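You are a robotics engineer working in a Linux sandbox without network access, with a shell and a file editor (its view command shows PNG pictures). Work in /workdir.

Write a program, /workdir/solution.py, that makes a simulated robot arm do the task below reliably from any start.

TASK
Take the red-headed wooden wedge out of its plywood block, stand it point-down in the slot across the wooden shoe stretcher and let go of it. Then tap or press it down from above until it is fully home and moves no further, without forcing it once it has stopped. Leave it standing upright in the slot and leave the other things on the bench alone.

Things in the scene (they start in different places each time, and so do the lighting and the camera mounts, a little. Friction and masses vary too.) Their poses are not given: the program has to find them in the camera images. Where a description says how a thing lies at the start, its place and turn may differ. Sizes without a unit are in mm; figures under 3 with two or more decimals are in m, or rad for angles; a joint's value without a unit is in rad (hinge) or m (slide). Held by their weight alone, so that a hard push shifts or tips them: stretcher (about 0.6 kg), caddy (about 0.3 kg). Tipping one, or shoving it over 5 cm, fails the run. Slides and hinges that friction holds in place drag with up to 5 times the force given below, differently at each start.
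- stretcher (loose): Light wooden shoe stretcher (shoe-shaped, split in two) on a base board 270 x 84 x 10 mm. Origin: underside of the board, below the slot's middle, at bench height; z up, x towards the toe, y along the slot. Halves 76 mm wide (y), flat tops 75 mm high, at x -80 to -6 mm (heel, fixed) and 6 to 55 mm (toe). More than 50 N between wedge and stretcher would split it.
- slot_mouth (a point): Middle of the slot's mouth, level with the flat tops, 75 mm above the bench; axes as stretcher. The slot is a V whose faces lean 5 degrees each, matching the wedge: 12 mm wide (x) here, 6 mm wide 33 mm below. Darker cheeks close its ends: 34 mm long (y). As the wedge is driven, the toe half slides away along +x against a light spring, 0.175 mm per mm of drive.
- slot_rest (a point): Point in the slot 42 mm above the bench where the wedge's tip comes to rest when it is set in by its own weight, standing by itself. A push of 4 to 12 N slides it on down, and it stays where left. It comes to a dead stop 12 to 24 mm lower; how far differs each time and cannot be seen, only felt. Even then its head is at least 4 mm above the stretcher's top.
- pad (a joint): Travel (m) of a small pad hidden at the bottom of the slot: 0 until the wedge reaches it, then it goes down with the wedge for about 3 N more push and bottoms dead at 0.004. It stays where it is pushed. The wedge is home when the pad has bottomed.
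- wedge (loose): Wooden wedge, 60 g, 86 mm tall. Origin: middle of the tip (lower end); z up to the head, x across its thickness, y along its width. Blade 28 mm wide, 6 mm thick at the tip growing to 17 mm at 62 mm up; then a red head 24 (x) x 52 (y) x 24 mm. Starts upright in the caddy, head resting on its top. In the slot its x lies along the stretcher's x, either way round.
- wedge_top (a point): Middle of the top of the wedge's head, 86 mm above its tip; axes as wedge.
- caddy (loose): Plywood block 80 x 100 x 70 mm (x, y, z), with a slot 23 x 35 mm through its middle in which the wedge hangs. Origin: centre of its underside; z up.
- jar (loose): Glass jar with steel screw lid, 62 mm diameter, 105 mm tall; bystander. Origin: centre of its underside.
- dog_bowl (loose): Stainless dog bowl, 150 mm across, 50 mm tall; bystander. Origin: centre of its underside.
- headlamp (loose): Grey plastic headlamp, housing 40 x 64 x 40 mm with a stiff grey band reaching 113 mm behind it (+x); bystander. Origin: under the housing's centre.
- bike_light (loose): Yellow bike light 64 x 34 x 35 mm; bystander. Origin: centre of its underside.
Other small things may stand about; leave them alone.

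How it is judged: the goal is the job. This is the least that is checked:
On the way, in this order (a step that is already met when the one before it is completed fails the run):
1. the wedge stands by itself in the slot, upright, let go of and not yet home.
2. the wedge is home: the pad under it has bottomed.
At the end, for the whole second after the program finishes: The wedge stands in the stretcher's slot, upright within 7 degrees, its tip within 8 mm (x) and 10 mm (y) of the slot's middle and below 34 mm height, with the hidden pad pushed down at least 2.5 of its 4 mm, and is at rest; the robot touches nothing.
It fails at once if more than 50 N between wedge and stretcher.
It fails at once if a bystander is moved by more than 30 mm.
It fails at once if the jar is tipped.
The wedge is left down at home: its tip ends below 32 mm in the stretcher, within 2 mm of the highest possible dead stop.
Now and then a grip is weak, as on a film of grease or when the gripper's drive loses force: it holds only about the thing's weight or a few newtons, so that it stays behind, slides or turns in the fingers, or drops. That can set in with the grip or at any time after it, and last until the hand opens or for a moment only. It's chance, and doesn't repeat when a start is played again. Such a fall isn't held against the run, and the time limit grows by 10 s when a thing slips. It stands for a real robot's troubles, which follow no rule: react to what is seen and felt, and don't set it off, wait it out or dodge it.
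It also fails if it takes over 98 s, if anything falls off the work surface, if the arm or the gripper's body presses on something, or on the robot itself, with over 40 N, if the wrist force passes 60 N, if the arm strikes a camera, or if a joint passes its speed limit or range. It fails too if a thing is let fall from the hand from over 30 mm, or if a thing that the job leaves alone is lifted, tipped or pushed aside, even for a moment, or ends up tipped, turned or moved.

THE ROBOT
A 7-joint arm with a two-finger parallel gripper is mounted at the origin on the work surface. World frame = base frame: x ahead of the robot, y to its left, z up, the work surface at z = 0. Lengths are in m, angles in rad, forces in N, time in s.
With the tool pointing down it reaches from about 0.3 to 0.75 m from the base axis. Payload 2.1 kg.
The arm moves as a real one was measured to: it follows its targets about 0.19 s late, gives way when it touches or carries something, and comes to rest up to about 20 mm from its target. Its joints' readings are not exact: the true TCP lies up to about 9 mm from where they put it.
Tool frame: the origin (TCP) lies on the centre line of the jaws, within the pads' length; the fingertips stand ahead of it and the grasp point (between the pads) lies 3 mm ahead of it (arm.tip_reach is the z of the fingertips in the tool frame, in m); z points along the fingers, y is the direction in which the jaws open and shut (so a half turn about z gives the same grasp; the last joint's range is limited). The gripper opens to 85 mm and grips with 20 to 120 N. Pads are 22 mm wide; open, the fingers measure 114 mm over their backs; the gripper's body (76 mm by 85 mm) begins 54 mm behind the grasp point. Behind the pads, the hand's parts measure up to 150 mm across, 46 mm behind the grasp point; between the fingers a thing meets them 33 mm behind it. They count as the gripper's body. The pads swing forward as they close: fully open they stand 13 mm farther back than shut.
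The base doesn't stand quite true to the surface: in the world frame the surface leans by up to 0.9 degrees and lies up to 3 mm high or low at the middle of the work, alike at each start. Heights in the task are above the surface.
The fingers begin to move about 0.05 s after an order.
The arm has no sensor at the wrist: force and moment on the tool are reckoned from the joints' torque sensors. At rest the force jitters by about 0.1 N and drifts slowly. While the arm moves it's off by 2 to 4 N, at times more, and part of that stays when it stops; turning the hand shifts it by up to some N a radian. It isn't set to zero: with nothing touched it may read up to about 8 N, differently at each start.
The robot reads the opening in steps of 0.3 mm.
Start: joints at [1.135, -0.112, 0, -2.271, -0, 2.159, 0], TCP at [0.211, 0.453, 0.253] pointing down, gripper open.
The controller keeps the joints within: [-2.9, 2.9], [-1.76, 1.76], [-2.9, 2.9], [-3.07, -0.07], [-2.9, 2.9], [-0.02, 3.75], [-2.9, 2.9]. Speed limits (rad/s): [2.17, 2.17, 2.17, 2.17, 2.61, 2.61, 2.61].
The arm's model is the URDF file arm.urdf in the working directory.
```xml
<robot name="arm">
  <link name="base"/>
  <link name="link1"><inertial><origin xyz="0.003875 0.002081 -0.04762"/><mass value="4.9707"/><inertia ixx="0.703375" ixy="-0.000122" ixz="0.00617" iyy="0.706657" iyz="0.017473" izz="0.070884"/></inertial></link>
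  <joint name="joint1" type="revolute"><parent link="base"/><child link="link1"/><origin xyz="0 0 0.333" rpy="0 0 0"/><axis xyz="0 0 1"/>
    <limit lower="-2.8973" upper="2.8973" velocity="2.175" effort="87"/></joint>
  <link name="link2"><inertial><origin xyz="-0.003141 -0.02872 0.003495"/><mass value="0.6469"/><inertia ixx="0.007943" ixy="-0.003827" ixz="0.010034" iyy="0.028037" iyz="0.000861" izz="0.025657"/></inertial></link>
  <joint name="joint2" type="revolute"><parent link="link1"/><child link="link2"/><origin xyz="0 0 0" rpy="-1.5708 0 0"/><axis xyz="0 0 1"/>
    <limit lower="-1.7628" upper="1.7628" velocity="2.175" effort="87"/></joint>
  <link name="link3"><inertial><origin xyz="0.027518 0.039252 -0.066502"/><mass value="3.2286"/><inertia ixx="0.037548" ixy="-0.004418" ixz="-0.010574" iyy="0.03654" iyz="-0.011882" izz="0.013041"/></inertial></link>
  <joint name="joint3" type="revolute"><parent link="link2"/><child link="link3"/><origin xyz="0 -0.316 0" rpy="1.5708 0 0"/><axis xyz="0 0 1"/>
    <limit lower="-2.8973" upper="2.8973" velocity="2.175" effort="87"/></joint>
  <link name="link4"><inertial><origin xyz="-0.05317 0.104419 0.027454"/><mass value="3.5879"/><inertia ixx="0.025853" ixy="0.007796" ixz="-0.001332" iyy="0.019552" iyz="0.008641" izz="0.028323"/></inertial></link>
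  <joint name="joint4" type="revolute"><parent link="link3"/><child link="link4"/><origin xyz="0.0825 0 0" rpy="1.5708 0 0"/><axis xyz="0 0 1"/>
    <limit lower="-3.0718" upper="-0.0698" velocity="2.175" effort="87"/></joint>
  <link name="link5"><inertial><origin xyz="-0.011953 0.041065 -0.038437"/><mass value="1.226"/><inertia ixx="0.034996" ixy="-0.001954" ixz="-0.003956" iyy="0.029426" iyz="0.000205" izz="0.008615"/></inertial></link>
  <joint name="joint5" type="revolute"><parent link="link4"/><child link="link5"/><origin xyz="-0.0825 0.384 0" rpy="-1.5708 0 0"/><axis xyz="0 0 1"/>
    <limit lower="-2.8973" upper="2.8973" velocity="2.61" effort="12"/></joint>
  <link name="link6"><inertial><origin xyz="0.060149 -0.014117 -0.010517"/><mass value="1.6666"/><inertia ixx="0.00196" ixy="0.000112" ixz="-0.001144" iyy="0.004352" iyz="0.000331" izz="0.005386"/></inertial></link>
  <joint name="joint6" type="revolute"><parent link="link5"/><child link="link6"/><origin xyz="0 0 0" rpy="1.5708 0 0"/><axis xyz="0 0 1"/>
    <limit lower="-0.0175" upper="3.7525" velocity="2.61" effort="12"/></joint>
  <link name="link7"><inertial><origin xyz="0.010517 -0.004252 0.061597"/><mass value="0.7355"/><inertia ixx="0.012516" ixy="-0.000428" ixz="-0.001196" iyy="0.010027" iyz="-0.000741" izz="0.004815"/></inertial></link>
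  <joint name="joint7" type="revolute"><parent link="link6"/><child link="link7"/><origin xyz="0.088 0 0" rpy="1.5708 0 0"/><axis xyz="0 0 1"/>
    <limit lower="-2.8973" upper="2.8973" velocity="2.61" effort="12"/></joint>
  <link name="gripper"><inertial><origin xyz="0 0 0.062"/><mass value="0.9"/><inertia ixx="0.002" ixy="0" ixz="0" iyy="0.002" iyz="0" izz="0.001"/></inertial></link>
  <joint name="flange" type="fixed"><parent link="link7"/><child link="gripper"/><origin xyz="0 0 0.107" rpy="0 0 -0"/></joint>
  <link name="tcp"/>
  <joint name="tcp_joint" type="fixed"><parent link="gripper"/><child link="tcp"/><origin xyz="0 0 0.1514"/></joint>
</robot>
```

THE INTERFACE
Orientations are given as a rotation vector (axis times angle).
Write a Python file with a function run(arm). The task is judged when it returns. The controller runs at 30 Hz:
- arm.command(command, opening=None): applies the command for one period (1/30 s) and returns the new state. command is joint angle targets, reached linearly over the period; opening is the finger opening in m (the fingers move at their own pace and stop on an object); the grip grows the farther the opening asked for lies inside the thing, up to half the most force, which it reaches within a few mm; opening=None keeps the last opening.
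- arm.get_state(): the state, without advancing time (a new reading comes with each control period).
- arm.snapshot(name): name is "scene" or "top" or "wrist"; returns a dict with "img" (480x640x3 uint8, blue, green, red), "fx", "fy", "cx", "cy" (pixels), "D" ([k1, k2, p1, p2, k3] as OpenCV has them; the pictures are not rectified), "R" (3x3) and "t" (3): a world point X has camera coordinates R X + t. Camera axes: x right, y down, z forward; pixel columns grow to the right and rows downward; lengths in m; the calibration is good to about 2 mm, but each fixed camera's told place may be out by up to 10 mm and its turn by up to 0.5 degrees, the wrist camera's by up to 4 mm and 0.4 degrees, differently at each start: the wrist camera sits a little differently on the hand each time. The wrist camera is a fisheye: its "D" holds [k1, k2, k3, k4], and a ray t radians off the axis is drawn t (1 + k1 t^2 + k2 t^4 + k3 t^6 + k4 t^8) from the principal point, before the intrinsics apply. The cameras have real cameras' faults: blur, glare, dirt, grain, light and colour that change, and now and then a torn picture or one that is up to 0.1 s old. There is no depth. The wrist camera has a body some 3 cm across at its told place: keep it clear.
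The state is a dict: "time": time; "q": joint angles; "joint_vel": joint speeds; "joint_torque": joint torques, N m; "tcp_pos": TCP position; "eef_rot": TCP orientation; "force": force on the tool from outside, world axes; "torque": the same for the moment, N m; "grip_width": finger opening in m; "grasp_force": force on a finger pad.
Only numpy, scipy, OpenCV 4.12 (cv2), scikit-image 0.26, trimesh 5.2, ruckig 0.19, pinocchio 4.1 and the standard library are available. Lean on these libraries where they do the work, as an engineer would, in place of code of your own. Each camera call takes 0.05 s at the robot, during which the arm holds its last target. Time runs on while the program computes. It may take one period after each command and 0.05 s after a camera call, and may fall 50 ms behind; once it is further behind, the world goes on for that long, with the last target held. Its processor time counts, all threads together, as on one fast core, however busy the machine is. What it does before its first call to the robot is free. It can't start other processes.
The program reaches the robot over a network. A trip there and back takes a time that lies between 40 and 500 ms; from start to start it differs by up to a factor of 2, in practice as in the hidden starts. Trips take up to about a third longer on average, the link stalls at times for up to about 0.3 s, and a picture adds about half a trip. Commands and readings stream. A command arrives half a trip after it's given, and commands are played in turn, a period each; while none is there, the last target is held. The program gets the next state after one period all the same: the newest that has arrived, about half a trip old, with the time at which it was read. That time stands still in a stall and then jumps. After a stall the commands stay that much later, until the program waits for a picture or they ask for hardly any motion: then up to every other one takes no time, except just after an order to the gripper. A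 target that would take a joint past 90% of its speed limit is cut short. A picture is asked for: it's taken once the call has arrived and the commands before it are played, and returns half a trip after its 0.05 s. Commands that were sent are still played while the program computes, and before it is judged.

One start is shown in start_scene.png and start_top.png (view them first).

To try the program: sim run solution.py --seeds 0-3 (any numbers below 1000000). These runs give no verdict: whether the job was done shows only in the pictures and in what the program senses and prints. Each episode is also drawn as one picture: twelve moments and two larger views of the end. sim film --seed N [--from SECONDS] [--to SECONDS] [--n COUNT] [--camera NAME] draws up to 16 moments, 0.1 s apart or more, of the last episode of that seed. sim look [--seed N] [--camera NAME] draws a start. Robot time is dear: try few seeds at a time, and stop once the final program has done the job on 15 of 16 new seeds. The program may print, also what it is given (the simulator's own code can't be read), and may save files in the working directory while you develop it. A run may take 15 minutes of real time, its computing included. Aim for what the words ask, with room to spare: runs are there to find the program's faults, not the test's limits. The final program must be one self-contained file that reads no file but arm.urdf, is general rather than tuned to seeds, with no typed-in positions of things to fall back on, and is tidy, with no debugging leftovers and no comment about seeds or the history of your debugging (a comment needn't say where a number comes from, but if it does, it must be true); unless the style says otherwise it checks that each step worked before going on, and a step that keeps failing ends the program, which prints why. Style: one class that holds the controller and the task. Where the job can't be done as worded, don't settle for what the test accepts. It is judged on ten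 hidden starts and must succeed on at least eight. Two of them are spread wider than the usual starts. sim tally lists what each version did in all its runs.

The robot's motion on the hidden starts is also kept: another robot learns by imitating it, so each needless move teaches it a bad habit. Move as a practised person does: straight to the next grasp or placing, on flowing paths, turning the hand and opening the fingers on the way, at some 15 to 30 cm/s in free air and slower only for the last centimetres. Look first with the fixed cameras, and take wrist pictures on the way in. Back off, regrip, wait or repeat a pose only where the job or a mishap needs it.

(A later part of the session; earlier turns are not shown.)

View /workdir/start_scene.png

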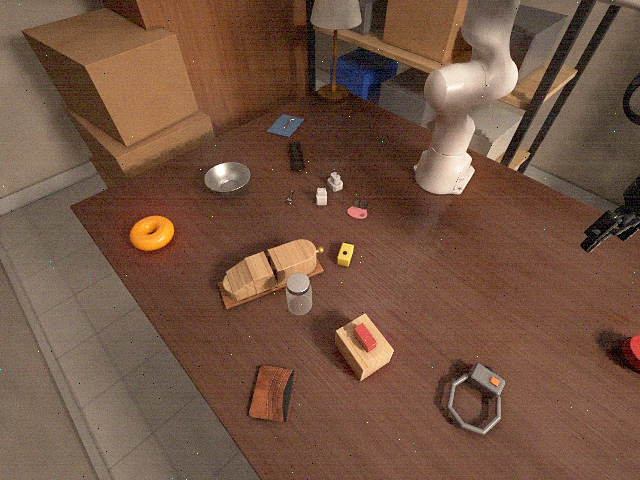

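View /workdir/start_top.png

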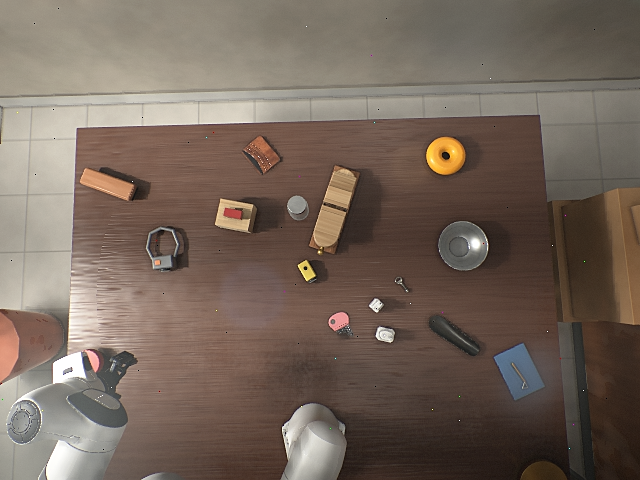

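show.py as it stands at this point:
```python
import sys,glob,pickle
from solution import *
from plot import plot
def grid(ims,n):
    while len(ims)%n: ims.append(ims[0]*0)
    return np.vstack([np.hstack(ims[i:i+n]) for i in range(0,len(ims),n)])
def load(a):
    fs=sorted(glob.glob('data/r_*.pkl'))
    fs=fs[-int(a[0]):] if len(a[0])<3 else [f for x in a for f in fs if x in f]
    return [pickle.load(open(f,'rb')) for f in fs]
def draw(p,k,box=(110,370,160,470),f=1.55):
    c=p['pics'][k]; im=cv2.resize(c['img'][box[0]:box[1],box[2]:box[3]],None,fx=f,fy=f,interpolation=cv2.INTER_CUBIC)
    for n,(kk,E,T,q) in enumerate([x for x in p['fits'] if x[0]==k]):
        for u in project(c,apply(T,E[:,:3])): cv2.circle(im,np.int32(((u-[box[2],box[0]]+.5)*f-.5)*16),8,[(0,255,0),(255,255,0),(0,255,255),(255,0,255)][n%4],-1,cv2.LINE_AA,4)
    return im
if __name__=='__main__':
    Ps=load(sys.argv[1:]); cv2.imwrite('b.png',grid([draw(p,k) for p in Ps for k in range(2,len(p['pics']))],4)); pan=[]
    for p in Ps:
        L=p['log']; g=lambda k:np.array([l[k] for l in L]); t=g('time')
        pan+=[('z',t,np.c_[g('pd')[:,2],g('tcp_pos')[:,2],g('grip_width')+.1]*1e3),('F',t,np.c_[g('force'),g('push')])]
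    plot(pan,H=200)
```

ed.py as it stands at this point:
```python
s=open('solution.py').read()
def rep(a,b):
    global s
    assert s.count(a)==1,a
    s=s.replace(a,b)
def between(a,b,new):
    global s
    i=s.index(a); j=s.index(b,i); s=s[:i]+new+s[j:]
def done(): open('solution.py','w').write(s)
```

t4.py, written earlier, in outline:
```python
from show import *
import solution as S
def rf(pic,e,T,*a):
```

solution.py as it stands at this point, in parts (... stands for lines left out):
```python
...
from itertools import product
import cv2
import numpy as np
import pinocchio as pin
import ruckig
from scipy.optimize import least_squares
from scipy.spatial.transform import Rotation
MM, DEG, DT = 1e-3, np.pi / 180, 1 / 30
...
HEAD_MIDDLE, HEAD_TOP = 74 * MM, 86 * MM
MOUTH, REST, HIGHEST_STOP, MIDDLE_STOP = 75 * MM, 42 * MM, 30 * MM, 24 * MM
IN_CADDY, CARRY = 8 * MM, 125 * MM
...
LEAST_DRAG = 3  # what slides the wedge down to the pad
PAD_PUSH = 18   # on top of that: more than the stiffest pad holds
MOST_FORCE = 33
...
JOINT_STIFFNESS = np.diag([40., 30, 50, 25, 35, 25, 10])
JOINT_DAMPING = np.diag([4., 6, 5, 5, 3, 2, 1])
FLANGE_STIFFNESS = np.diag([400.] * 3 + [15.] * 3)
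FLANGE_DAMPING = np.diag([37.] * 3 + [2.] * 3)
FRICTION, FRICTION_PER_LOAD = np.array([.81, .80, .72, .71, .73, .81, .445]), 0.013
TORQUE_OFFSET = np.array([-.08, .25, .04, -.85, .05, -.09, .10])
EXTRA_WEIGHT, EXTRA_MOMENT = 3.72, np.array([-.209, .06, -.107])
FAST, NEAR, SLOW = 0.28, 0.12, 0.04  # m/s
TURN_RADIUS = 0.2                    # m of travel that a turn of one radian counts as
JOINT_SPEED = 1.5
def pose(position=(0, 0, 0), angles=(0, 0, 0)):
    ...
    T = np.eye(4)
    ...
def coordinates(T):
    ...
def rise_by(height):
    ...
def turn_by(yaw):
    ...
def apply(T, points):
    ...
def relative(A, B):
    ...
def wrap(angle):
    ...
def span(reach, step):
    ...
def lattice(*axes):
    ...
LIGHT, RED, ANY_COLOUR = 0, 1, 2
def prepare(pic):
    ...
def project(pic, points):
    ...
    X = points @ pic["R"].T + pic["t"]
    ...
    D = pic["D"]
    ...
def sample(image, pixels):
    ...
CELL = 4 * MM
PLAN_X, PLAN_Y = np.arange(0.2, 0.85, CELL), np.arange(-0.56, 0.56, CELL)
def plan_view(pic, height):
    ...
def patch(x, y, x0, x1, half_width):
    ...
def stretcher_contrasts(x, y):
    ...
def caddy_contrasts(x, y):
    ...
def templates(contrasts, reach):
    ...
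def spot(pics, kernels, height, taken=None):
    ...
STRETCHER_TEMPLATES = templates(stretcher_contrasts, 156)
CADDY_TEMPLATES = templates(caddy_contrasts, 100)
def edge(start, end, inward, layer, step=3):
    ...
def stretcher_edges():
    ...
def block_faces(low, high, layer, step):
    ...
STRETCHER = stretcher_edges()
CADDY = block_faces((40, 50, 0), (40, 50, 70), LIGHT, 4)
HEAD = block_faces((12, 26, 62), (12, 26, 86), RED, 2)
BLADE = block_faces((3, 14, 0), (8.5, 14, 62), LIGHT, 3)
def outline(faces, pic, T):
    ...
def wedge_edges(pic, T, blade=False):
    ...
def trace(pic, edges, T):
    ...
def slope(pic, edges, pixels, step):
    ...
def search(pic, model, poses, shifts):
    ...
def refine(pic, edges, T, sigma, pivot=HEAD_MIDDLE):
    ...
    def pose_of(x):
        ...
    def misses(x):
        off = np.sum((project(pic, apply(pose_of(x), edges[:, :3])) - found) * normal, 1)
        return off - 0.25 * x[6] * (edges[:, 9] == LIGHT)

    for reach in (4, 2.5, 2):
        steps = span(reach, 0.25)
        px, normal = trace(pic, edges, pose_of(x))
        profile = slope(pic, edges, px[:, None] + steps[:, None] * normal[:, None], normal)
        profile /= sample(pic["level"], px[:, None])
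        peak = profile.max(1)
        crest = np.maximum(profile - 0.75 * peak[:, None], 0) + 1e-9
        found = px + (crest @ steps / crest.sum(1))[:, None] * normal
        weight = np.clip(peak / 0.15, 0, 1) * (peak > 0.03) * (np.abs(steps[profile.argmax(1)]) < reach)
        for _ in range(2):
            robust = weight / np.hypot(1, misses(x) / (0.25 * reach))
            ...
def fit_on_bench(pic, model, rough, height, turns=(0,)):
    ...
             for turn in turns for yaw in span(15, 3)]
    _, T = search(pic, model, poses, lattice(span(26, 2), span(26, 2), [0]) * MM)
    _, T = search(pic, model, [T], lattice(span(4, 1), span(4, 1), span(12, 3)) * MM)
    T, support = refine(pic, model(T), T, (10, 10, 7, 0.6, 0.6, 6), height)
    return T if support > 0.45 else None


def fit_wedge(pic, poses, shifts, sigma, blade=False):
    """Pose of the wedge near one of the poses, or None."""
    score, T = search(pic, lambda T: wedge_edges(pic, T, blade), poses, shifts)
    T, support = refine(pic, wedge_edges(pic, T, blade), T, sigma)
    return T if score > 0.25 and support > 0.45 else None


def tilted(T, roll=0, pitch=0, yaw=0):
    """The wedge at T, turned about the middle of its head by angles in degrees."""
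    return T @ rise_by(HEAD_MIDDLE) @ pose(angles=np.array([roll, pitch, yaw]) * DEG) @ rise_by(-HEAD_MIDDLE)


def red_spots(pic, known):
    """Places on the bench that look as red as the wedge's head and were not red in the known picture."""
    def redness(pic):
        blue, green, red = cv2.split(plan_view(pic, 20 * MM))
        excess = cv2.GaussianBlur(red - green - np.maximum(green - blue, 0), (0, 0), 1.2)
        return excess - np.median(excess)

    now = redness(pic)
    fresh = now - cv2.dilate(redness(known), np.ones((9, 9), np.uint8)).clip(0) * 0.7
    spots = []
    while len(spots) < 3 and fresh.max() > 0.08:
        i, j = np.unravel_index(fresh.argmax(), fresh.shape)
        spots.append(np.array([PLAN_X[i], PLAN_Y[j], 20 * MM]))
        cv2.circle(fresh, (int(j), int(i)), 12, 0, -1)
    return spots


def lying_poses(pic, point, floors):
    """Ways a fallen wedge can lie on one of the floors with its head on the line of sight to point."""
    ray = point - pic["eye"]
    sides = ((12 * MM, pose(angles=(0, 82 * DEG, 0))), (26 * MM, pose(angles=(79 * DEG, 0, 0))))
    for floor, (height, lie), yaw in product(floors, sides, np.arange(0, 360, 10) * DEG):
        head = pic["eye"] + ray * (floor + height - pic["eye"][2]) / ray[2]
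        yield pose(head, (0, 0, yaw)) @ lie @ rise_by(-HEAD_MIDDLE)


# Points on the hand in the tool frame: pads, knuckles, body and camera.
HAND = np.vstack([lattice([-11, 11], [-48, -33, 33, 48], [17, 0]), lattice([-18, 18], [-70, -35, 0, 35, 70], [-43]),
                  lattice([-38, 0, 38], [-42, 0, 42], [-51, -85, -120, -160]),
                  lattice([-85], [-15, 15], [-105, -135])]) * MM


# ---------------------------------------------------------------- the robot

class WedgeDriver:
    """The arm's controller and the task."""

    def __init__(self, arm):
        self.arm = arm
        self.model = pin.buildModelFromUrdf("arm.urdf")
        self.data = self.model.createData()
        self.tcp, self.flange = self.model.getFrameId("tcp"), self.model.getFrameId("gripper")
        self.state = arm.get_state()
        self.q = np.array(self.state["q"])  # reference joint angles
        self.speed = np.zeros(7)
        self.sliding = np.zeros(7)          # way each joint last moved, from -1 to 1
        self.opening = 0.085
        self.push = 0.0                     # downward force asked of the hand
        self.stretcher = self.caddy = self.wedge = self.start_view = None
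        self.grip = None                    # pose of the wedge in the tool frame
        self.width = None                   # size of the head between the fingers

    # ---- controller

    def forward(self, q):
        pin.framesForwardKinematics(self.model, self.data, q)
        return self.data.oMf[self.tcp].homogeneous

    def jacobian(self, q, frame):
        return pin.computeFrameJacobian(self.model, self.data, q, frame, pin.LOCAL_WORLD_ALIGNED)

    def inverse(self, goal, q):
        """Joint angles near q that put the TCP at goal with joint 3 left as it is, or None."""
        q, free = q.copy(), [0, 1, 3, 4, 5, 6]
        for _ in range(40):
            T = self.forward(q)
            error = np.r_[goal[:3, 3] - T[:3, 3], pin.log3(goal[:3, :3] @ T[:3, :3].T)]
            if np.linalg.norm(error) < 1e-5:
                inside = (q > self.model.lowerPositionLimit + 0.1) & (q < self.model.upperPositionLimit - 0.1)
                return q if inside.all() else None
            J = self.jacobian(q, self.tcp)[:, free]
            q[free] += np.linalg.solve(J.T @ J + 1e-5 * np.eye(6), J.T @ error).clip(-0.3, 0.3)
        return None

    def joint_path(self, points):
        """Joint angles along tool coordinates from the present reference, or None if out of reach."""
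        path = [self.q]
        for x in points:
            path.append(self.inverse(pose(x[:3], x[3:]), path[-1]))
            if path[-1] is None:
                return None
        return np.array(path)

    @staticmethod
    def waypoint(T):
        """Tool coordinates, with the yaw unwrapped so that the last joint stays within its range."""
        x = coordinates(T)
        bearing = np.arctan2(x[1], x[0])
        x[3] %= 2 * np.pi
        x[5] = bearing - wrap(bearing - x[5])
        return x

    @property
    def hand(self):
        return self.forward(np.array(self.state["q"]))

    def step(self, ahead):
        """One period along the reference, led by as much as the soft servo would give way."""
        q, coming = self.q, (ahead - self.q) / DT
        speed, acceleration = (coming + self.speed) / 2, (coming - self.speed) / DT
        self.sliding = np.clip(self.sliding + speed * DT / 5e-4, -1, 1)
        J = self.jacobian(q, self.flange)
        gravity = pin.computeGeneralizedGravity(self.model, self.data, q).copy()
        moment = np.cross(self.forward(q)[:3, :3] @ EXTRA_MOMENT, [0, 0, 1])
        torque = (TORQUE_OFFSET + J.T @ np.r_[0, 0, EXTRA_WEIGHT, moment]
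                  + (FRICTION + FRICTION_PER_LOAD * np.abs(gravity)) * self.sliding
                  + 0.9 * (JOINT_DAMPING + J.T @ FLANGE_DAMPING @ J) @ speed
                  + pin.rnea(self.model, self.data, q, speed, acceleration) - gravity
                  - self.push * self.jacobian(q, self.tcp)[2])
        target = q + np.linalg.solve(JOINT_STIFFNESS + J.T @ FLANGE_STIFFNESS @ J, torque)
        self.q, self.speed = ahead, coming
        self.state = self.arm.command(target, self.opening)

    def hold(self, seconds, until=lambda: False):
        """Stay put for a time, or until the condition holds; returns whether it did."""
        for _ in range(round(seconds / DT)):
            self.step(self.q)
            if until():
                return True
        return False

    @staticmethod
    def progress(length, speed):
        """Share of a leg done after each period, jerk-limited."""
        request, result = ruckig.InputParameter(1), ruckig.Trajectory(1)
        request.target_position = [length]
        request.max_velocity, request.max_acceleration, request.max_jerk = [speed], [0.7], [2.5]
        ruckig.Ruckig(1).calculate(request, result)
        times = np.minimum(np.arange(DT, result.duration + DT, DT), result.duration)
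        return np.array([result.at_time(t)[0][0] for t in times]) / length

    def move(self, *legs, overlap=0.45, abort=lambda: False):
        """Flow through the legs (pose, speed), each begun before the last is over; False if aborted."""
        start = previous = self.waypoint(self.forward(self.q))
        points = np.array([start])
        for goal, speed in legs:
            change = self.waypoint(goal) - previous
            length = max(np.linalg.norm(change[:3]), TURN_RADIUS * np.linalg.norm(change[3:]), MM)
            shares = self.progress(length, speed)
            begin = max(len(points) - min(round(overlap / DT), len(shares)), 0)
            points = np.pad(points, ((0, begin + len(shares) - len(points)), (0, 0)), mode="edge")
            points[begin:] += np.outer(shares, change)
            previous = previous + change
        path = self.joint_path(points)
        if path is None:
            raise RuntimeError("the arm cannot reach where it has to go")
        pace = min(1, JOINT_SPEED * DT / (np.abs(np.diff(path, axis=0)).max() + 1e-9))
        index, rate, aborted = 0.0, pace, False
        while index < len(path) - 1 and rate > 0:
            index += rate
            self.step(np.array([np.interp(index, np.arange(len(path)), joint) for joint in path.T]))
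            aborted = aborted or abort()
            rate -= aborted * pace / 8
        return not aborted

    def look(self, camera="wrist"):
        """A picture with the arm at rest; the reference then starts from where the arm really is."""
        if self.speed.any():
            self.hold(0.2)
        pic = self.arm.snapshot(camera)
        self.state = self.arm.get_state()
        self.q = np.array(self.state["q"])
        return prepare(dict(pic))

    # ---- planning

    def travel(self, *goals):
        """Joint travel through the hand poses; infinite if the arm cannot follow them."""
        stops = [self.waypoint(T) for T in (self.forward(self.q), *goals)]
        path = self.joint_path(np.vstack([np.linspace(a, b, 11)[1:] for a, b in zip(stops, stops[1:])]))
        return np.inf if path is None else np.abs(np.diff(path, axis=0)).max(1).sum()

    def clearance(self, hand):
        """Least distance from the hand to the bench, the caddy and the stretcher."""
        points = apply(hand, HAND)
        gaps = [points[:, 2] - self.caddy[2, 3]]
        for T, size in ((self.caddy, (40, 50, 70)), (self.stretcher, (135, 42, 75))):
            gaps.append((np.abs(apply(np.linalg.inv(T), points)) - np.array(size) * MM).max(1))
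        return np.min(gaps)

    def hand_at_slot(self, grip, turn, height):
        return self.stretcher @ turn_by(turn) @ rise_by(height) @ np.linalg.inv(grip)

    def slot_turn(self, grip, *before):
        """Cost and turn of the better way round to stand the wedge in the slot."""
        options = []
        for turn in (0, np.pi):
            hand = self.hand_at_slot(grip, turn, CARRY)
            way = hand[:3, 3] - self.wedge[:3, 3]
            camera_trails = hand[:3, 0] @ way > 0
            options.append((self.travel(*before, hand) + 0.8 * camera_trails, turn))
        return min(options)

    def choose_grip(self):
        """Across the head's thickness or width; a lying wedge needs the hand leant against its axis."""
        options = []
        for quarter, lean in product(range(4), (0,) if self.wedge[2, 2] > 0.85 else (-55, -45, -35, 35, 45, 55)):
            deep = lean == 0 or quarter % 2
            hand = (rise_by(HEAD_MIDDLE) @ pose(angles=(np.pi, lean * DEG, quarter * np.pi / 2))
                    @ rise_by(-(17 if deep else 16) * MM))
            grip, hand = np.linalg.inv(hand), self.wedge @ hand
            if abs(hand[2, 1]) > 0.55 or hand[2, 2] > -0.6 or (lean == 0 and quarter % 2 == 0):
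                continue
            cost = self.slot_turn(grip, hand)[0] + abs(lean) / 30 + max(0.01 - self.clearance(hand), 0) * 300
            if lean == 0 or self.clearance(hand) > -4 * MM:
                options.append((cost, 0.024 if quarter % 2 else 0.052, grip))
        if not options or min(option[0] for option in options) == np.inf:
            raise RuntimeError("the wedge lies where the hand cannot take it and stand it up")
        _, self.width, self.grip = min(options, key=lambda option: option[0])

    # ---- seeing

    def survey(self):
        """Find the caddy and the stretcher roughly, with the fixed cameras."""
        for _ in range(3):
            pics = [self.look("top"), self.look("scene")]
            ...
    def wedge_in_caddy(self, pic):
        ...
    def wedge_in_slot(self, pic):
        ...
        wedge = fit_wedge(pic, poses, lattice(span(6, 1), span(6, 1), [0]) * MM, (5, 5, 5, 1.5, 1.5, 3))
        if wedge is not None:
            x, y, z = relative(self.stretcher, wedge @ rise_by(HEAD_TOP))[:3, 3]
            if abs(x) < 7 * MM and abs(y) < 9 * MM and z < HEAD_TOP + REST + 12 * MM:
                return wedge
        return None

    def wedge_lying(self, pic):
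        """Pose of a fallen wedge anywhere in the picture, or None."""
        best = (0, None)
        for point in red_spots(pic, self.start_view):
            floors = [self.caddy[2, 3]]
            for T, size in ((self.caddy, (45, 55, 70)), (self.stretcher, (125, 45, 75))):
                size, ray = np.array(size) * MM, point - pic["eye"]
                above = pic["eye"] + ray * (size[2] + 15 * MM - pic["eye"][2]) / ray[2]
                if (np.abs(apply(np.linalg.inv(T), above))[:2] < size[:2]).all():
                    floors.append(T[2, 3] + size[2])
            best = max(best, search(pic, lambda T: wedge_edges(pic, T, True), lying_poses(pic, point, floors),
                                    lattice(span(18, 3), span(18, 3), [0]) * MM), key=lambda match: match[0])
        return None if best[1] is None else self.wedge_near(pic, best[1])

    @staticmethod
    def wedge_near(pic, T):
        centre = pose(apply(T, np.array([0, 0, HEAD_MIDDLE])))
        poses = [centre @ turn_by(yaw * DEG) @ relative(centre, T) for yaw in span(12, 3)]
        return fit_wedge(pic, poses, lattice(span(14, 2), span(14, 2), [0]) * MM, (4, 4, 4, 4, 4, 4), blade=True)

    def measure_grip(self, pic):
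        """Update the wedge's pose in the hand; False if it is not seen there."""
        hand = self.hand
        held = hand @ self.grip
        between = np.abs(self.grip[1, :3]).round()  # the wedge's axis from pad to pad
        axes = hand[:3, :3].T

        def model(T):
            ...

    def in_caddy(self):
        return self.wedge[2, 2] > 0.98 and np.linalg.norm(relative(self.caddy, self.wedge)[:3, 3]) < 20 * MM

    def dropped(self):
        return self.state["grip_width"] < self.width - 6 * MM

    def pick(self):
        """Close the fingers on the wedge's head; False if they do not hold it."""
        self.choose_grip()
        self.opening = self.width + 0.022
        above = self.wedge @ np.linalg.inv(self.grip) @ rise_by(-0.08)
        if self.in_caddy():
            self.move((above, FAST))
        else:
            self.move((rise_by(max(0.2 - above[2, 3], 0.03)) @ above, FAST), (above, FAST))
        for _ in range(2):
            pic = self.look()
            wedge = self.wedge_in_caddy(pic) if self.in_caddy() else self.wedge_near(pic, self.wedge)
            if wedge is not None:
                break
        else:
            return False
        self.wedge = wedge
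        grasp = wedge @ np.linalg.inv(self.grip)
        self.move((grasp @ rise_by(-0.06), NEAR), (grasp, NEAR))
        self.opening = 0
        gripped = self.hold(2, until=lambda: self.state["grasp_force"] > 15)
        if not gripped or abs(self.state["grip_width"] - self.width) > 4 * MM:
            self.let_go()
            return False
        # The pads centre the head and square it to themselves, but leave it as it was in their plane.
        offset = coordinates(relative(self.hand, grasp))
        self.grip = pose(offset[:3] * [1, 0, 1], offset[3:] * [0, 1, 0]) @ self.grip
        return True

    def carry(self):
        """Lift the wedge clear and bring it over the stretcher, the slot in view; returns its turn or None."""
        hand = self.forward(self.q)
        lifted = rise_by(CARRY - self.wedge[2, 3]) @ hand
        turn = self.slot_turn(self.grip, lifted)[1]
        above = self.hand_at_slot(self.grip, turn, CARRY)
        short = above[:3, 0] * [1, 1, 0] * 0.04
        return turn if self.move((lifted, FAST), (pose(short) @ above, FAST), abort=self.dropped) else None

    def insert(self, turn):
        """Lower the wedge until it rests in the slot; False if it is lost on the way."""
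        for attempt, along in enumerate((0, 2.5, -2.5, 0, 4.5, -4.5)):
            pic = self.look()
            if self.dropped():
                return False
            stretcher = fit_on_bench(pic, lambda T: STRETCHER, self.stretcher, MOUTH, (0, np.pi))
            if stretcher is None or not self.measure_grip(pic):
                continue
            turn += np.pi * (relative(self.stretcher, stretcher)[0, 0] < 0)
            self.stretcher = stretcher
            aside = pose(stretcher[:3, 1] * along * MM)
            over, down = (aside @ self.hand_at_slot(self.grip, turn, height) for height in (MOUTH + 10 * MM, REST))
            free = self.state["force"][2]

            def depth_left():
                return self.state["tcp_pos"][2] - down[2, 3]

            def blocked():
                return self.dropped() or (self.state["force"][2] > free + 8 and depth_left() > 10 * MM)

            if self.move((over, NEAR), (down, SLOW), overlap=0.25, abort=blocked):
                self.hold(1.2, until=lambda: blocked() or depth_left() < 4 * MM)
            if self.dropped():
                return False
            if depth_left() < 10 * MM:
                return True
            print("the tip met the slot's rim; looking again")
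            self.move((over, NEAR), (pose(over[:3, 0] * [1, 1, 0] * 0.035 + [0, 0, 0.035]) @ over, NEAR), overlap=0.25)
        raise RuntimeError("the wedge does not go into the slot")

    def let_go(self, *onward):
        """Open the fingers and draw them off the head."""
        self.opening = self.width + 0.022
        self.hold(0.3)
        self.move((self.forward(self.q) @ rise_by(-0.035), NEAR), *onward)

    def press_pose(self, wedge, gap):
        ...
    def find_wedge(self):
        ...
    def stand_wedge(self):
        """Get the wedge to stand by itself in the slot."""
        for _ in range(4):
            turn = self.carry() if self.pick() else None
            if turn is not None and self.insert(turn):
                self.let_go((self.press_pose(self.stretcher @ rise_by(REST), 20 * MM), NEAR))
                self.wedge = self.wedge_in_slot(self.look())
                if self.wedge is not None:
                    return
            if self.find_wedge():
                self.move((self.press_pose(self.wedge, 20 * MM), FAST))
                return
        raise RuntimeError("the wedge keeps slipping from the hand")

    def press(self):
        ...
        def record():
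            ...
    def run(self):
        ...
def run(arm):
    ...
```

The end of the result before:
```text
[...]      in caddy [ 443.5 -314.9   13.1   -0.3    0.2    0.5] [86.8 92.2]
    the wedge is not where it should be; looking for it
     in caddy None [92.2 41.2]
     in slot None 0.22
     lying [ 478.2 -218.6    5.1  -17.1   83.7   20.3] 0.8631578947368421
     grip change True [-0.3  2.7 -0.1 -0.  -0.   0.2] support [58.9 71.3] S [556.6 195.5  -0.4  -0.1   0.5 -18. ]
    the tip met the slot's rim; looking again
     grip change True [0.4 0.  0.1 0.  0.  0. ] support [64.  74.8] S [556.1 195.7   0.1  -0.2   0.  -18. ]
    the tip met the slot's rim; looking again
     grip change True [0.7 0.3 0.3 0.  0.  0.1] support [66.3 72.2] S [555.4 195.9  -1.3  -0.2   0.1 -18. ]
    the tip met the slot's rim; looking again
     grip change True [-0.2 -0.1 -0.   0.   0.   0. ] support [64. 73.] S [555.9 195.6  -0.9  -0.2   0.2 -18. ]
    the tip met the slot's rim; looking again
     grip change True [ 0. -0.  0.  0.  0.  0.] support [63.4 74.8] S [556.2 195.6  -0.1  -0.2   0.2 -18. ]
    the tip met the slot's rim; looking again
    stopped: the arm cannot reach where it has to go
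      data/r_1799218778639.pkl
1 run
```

```bash
cd /workdir; cat > sh2.py <<'E'
from show import *
p=load([sys.argv[1]])[0]; ks=[int(k) for k in sys.argv[2:]]
cv2.imwrite('b.png',grid([draw(p,k,(0,400,80,560),1.9) for k in ks],2))
L=p['log']; g=lambda k:np.array([l[k] for l in L]); t=g('time')
plot([('z',t,np.c_[g('pd')[:,2],g('tcp_pos')[:,2],g('grip_width')+.1]*1e3),('F',t,np.c_[g('force'),g('push')]),('q',t,g('q'))])
E
python sh2.py 1 3 4 5 6; sim film --seed 10 --from 6 --to 24 --n 16
```

View /workdir/b.png

View /workdir/a.png

```text
picture: /workdir/pics/part_1_10.png
```

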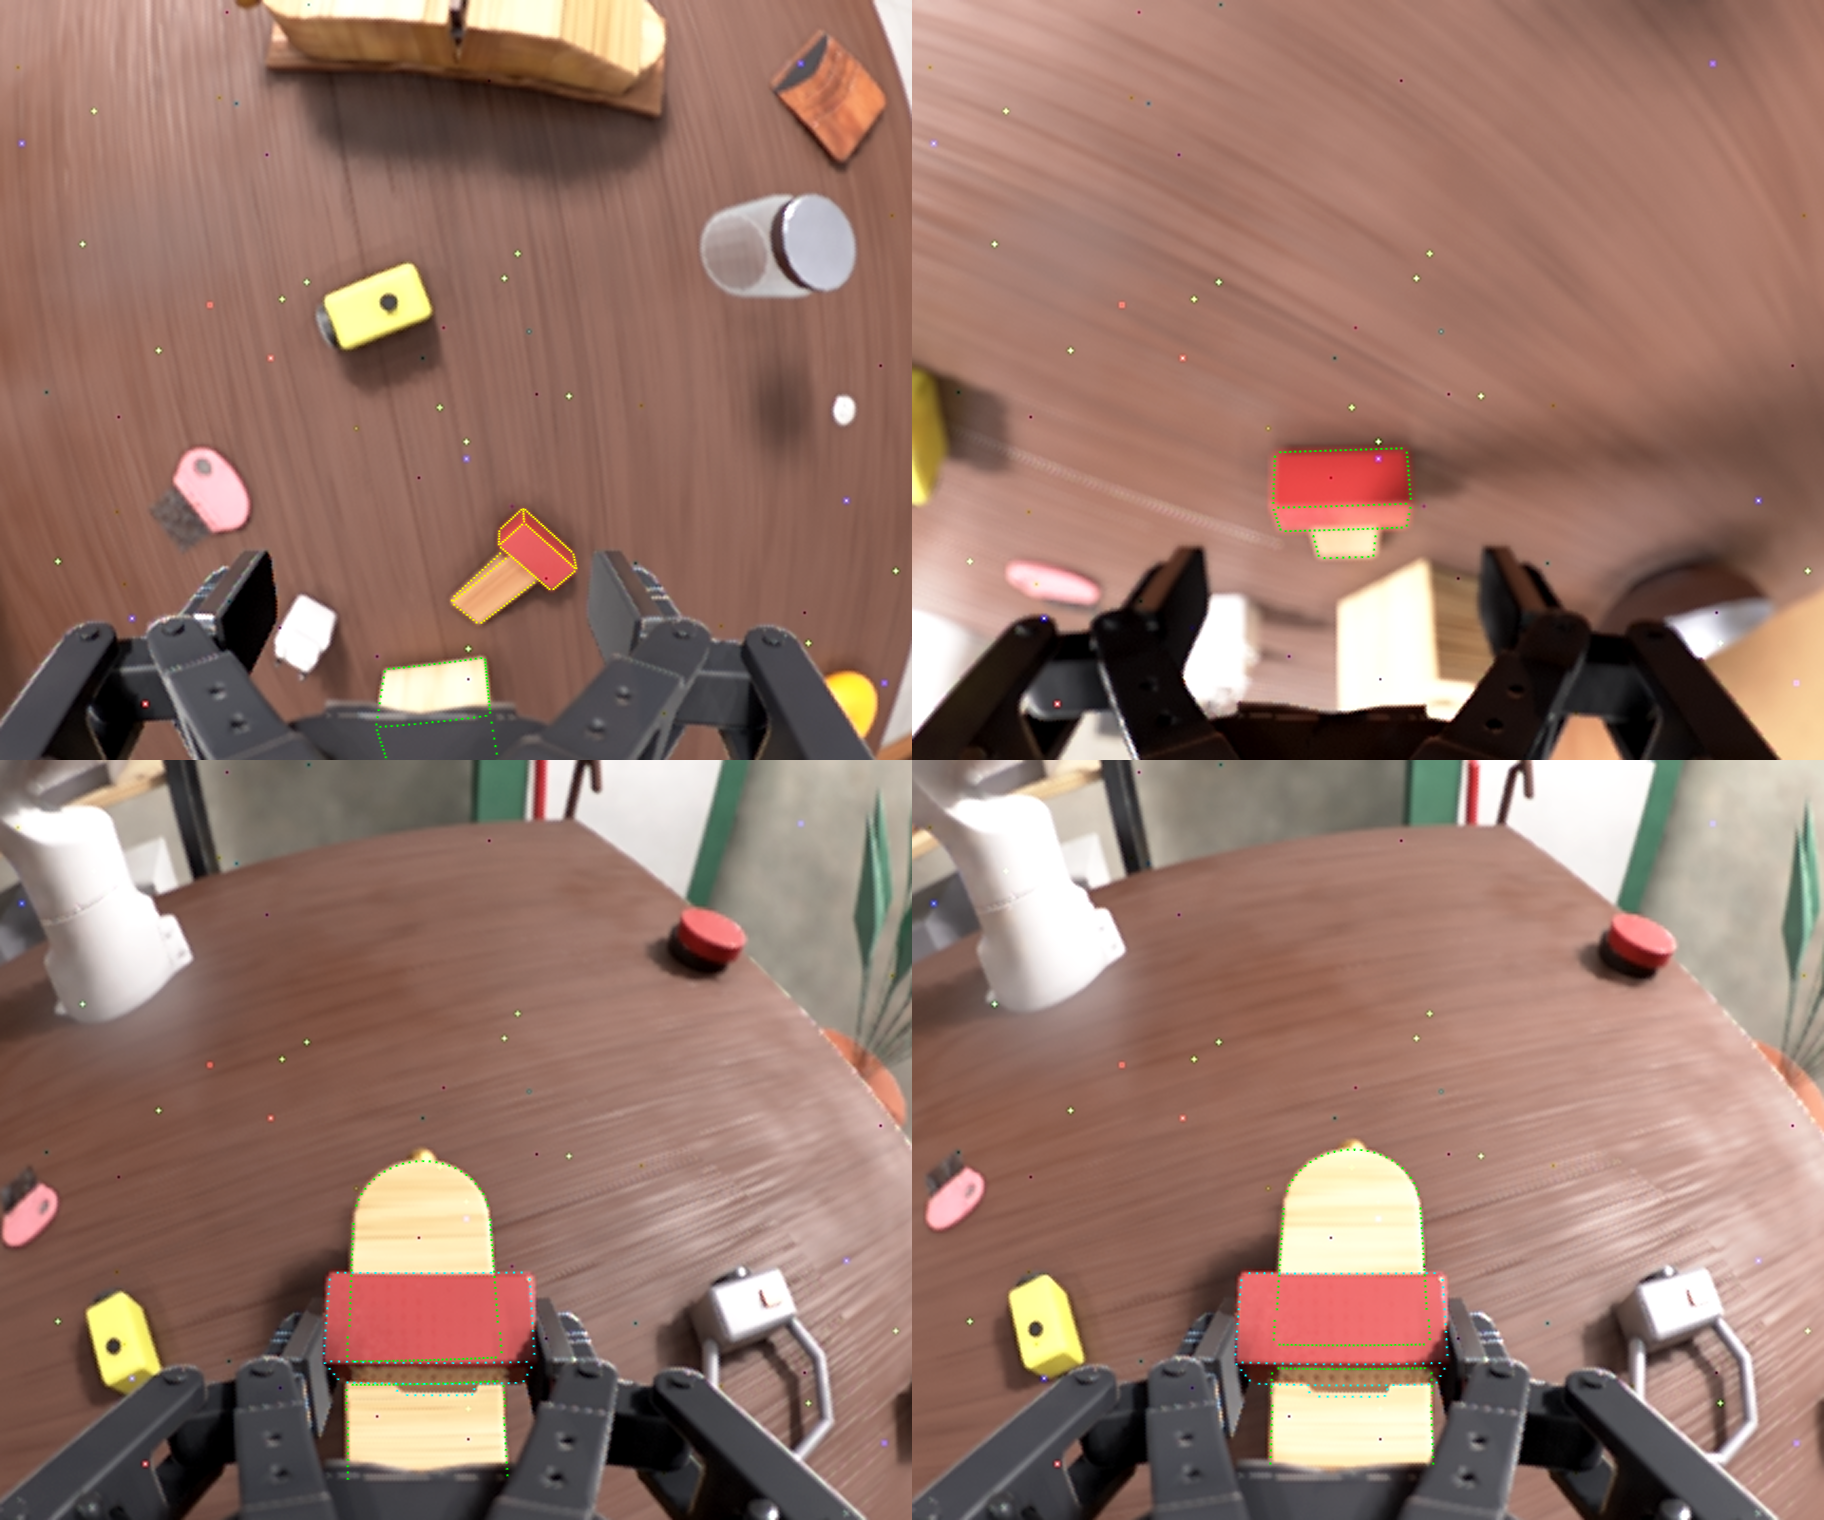

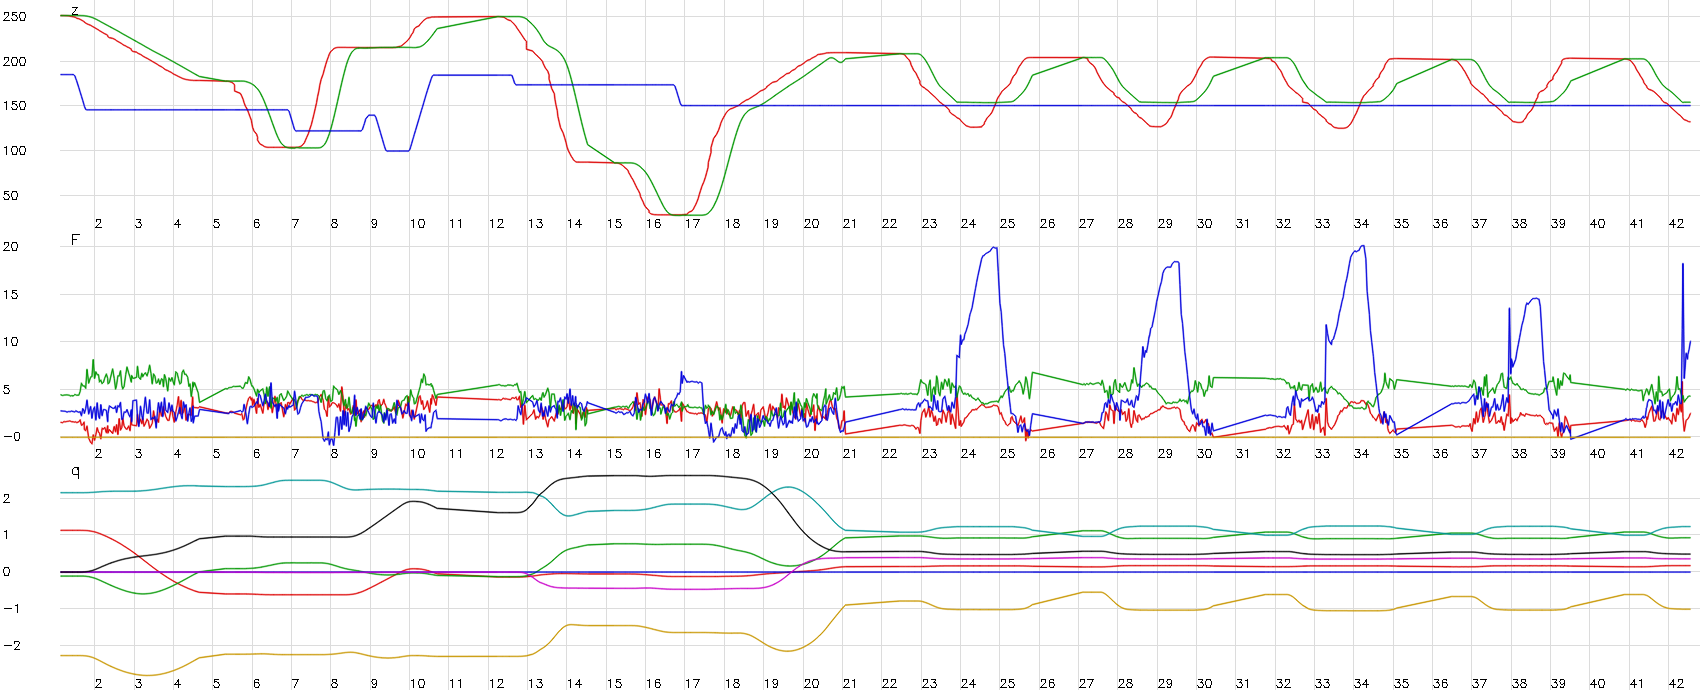

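```bash
cd /workdir; python - <<'E'
from ed import *
between("def fit_wedge(","def tilted(",'''def fit_wedge(pic, poses, shifts, sigma, blade=False):
    """Pose of the wedge near one of the poses, or None."""
    _, T = search(pic, lambda T: wedge_edges(pic, T, blade), poses, shifts)
    T, support = refine(pic, wedge_edges(pic, T, blade), T, sigma)
    inside = apply(T, lattice(span(6, 3), span(18, 6), [74, 80])[None] * MM)
    red = np.percentile(redness(np.log(sample(pic["clean"], project(pic, inside)) + 20)), 70) > 0.2
    return T if red and support > 0.45 else None


''')
between("def red_spots(","    spots = []",'''def redness(logs):
    """How red, rather than brown or orange, colours given as log(blue, green, red) are."""
    blue, green, red = np.moveaxis(logs, -1, 0)
    return red - green - np.maximum(green - blue, 0)


def red_spots(pic, known):
    """Places on the bench that look red and were not so in the known picture."""
    now, before = (cv2.GaussianBlur(redness(plan_view(p, 20 * MM)), (0, 0), 1.2) for p in (pic, known))
    fresh = now - np.median(now) - 0.7 * cv2.dilate(before - np.median(before), np.ones((9, 9), np.uint8)).clip(0)
''')
between("def lying_poses(","# Points on the hand",'''def lying_poses(pic, point, floors, slopes):
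    """Poses of a fallen wedge, its tip on one of the floors and its head on the line of sight to point."""
    ray = point - pic["eye"]
    for floor, rise, yaw in product(floors, slopes * DEG, np.arange(0, 360, 12) * DEG):
        for half_tip, angles in ((3 * MM, (0, np.pi / 2 - rise, 0)), (14 * MM, (np.pi / 2 - rise, 0, 0))):
            height = floor + HEAD_MIDDLE * np.sin(rise) + half_tip * np.cos(rise)
            head = pic["eye"] + ray * (height - pic["eye"][2]) / ray[2]
            yield pose(head, (0, 0, yaw)) @ pose(angles=angles) @ rise_by(-HEAD_MIDDLE)


''')
between("    def slot_turn(","    # ---- seeing",'''    def hand_at_view(self, grip, turn):
        """Over the stretcher, but enough aside that the held wedge does not hide the slot."""
        hand = self.hand_at_slot(grip, turn, CARRY)
        return pose(hand[:3, 0] * [1, 1, 0] * (0.04 if grip[2, 2] < -0.9 else 0.015)) @ hand

    def slot_turn(self, grip, before):
        """Cost and turn of the better way round to stand the wedge in the slot."""
        options = []
        for turn in (0, np.pi):
            view = self.hand_at_view(grip, turn)
            camera_trails = view[:3, 0] @ (view - before)[:3, 3] > 0
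            options.append((self.travel(before, view, self.hand_at_slot(grip, turn, REST)) + 0.8 * camera_trails, turn))
        return min(options)

    def choose_grip(self):
        """An upright wedge is taken across its head's thickness.

        A lying one is taken across whichever side is level, the hand leant so that it can stand
        the wedge up and the camera sees the blade.
        """
        upright = self.wedge[2, 2] > 0.85
        options = []
        for quarter, lean in product((1, 3), (0,)) if upright else product(range(4), (-35, -45, -55)):
            grip = np.linalg.inv(rise_by(HEAD_MIDDLE) @ pose(angles=(np.pi, lean * DEG, quarter * np.pi / 2))
                                 @ rise_by(-17 * MM))
            hand = self.wedge @ np.linalg.inv(grip)
            gap = self.clearance(hand)
            if upright or (abs(hand[2, 1]) < 0.55 and hand[2, 2] < -0.55 and gap > -4 * MM):
                cost = self.slot_turn(grip, hand)[0] + abs(lean) / 30 + 300 * max(10 * MM - gap, 0)
                options.append((cost, 0.024 if quarter % 2 else 0.052, grip))
        cost, self.width, self.grip = min(options, key=lambda option: option[0], default=(np.inf, None, None))
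        if cost == np.inf:
            raise RuntimeError("the wedge lies where the hand cannot take it and stand it up")

''')
between("    def wedge_lying(","    @staticmethod\n    def wedge_near",'''    def wedge_lying(self, pic):
        """Pose of a fallen wedge anywhere in the picture, flat or leaning on something, or None."""
        for point in red_spots(pic, self.start_view):
            floors = [self.caddy[2, 3]]
            for T, size in ((self.caddy, (45, 55, 70)), (self.stretcher, (125, 45, 75))):
                size, ray = np.array(size) * MM, point - pic["eye"]
                above = pic["eye"] + ray * (size[2] + 15 * MM - pic["eye"][2]) / ray[2]
                if (np.abs(apply(np.linalg.inv(T), above))[:2] < size[:2]).all():
                    floors.append(T[2, 3] + size[2])
            best = (0, None)
            for slopes in ((9,), (-10, 25, 45, 65)):
                poses = lying_poses(pic, point, floors, np.array(slopes))
                best = max(best, search(pic, lambda T: wedge_edges(pic, T, True), poses,
                                        lattice(span(15, 3), span(15, 3), [0]) * MM), key=lambda match: match[0])
                if best[0] > 0.5:
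                    break
            wedge = self.wedge_near(pic, best[1]) if best[0] > 0.3 else None
            if wedge is not None:
                return wedge
        return None

''')
between("        for _ in range(2):\n            pic = self.look()","        grasp = wedge",'''        pic = self.look()
        wedge = self.wedge_in_caddy(pic) if self.in_caddy() else self.wedge_near(pic, self.wedge)
        if wedge is not None:
            self.wedge = wedge
        elif not seen_closely:
            return False
''')
rep("grasp = wedge @ np.linalg.inv(self.grip)","grasp = self.wedge @ np.linalg.inv(self.grip)")
rep("    def pick(self):","    def pick(self, seen_closely):")
rep('''        for _ in range(4):
            turn = self.carry() if self.pick() else None''','''        for attempt in range(4):
            turn = self.carry() if self.pick(seen_closely=attempt > 0) else None''')
between("        hand = self.forward(self.q)\n        lifted","            pic = self.look()\n            if self.dropped",'''        hand = self.forward(self.q)
        lifted = rise_by(CARRY + HEAD_MIDDLE - apply(self.wedge, np.array([0, 0, HEAD_MIDDLE]))[2]) @ hand
        turn = self.slot_turn(self.grip, lifted)[1]
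        arrived = self.move((lifted, FAST), (self.hand_at_view(self.grip, turn), FAST), abort=self.dropped)
        return turn if arrived else None

    def insert(self, turn):
        """Lower the wedge until it rests in the slot; False if it is lost on the way."""
        misses = [0, 4, -4, 8, -8]  # mm aside, in the plane of the pads, where the wedge's place is least sure
        for _ in range(7):
''')
rep("aside = pose(stretcher[:3, 1] * along * MM)","aside = pose(np.cross(self.hand[:3, 1], [0, 0, 1]) * misses.pop(0) * MM)")
between("            self.move((over, NEAR), (pose(over","        raise RuntimeError(\"the wedge does not go into",'''            self.move((over, NEAR), (self.hand_at_view(self.grip, turn), NEAR), overlap=0.25)
            if not misses:
                break
''')
done()
s=open('wrap.txt').read()
s=s.replace("print(' lying',d6(r),FITS[-1][3])","print(' lying',d6(r),FITS[-1][3])").replace("    def let_go","    def choose_grip(s):\n        super().choose_grip(); s.wedge[2,2]<.9 and print(' grip',s.width,d6(np.linalg.inv(s.grip)),s.clearance(s.wedge@np.linalg.inv(s.grip)))\n    def let_go")
open('wrap.txt','w').write(s)
E
cat > t7.py <<'E'
from t4 import *
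import time
p=load(['8778639'])[0]; c=p['pics'][3]; d=mk(c); d.start_view=prepare(dict(p['pics'][0])); d.flange=d.model.getFrameId('gripper')
_s=S.search
def se(*a):
    r=_s(*a); print('search',r[0]); return r
S.search=se
pic=prepare(dict(c)); print(red_spots(pic,d.start_view)); t=time.time(); d.wedge=d.wedge_lying(pic); print(d6(d.wedge),time.time()-t); d.choose_grip(); print(d6(d.grip),time.time()-t)
S.search=_s
for p in load(['11']):
    o=[]
    for k,E,T,q in p['fits']:
        if (E[:,9]==1).any():
            pic=prepare(dict(p['pics'][k])); inside = apply(T, lattice(span(6, 3), span(18, 6), [74, 80])[None] * MM)
            o.append(np.percentile(redness(np.log(sample(pic["clean"], project(pic, inside)) + 20)), 70))
    print(np.array(o)*100)
E
python t7.py
```

```text
[array([ 0.5, -0.2,  0. ]), array([ 0.5, -0.1,  0. ]), array([ 0.2, -0.2,  0. ])]
search 0.9409372500072625
search 0.9802992089625115
[ 478.2 -218.3    5.7  -10.3   83.8   27.2] 1.0924508571624756
[ -42.4   -0.    77.6 -180.   -35.     0. ] 1.2319371700286865
[69.5 60.8 60.6 50.8 51. ]
[70.7 69.2 67.4 52.6 52.8 53.7 53.6 50.3 53.8 66.2 66.3 68.8 72.5]
[64.7 56.4 56.4 65.5 65.6 65.6 65.8 39.4 39.7 65.1 65.7 65.5 66. ]
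[54.8 53.6 63.3 46.4 46.1 64.2 64.  67.6 67.3 68.2 68.3 62.7 60.9 62.5 50.8]
[66.6 58.9 51.3 50.1]
[73.6 68.8 71.6 72.6]
[54.9 48.9 44.2 49.1]
[71.3 60.6 50.8 50.8]
[82.2 65.  84.3 91.3 93.4 80.7]
[74.8 79.4 78.5 51.8 71.9 72.3]
[ 75.5 -12.1  80.1 100.7  74.4  69.3  74.9  74.2  74.2]
```

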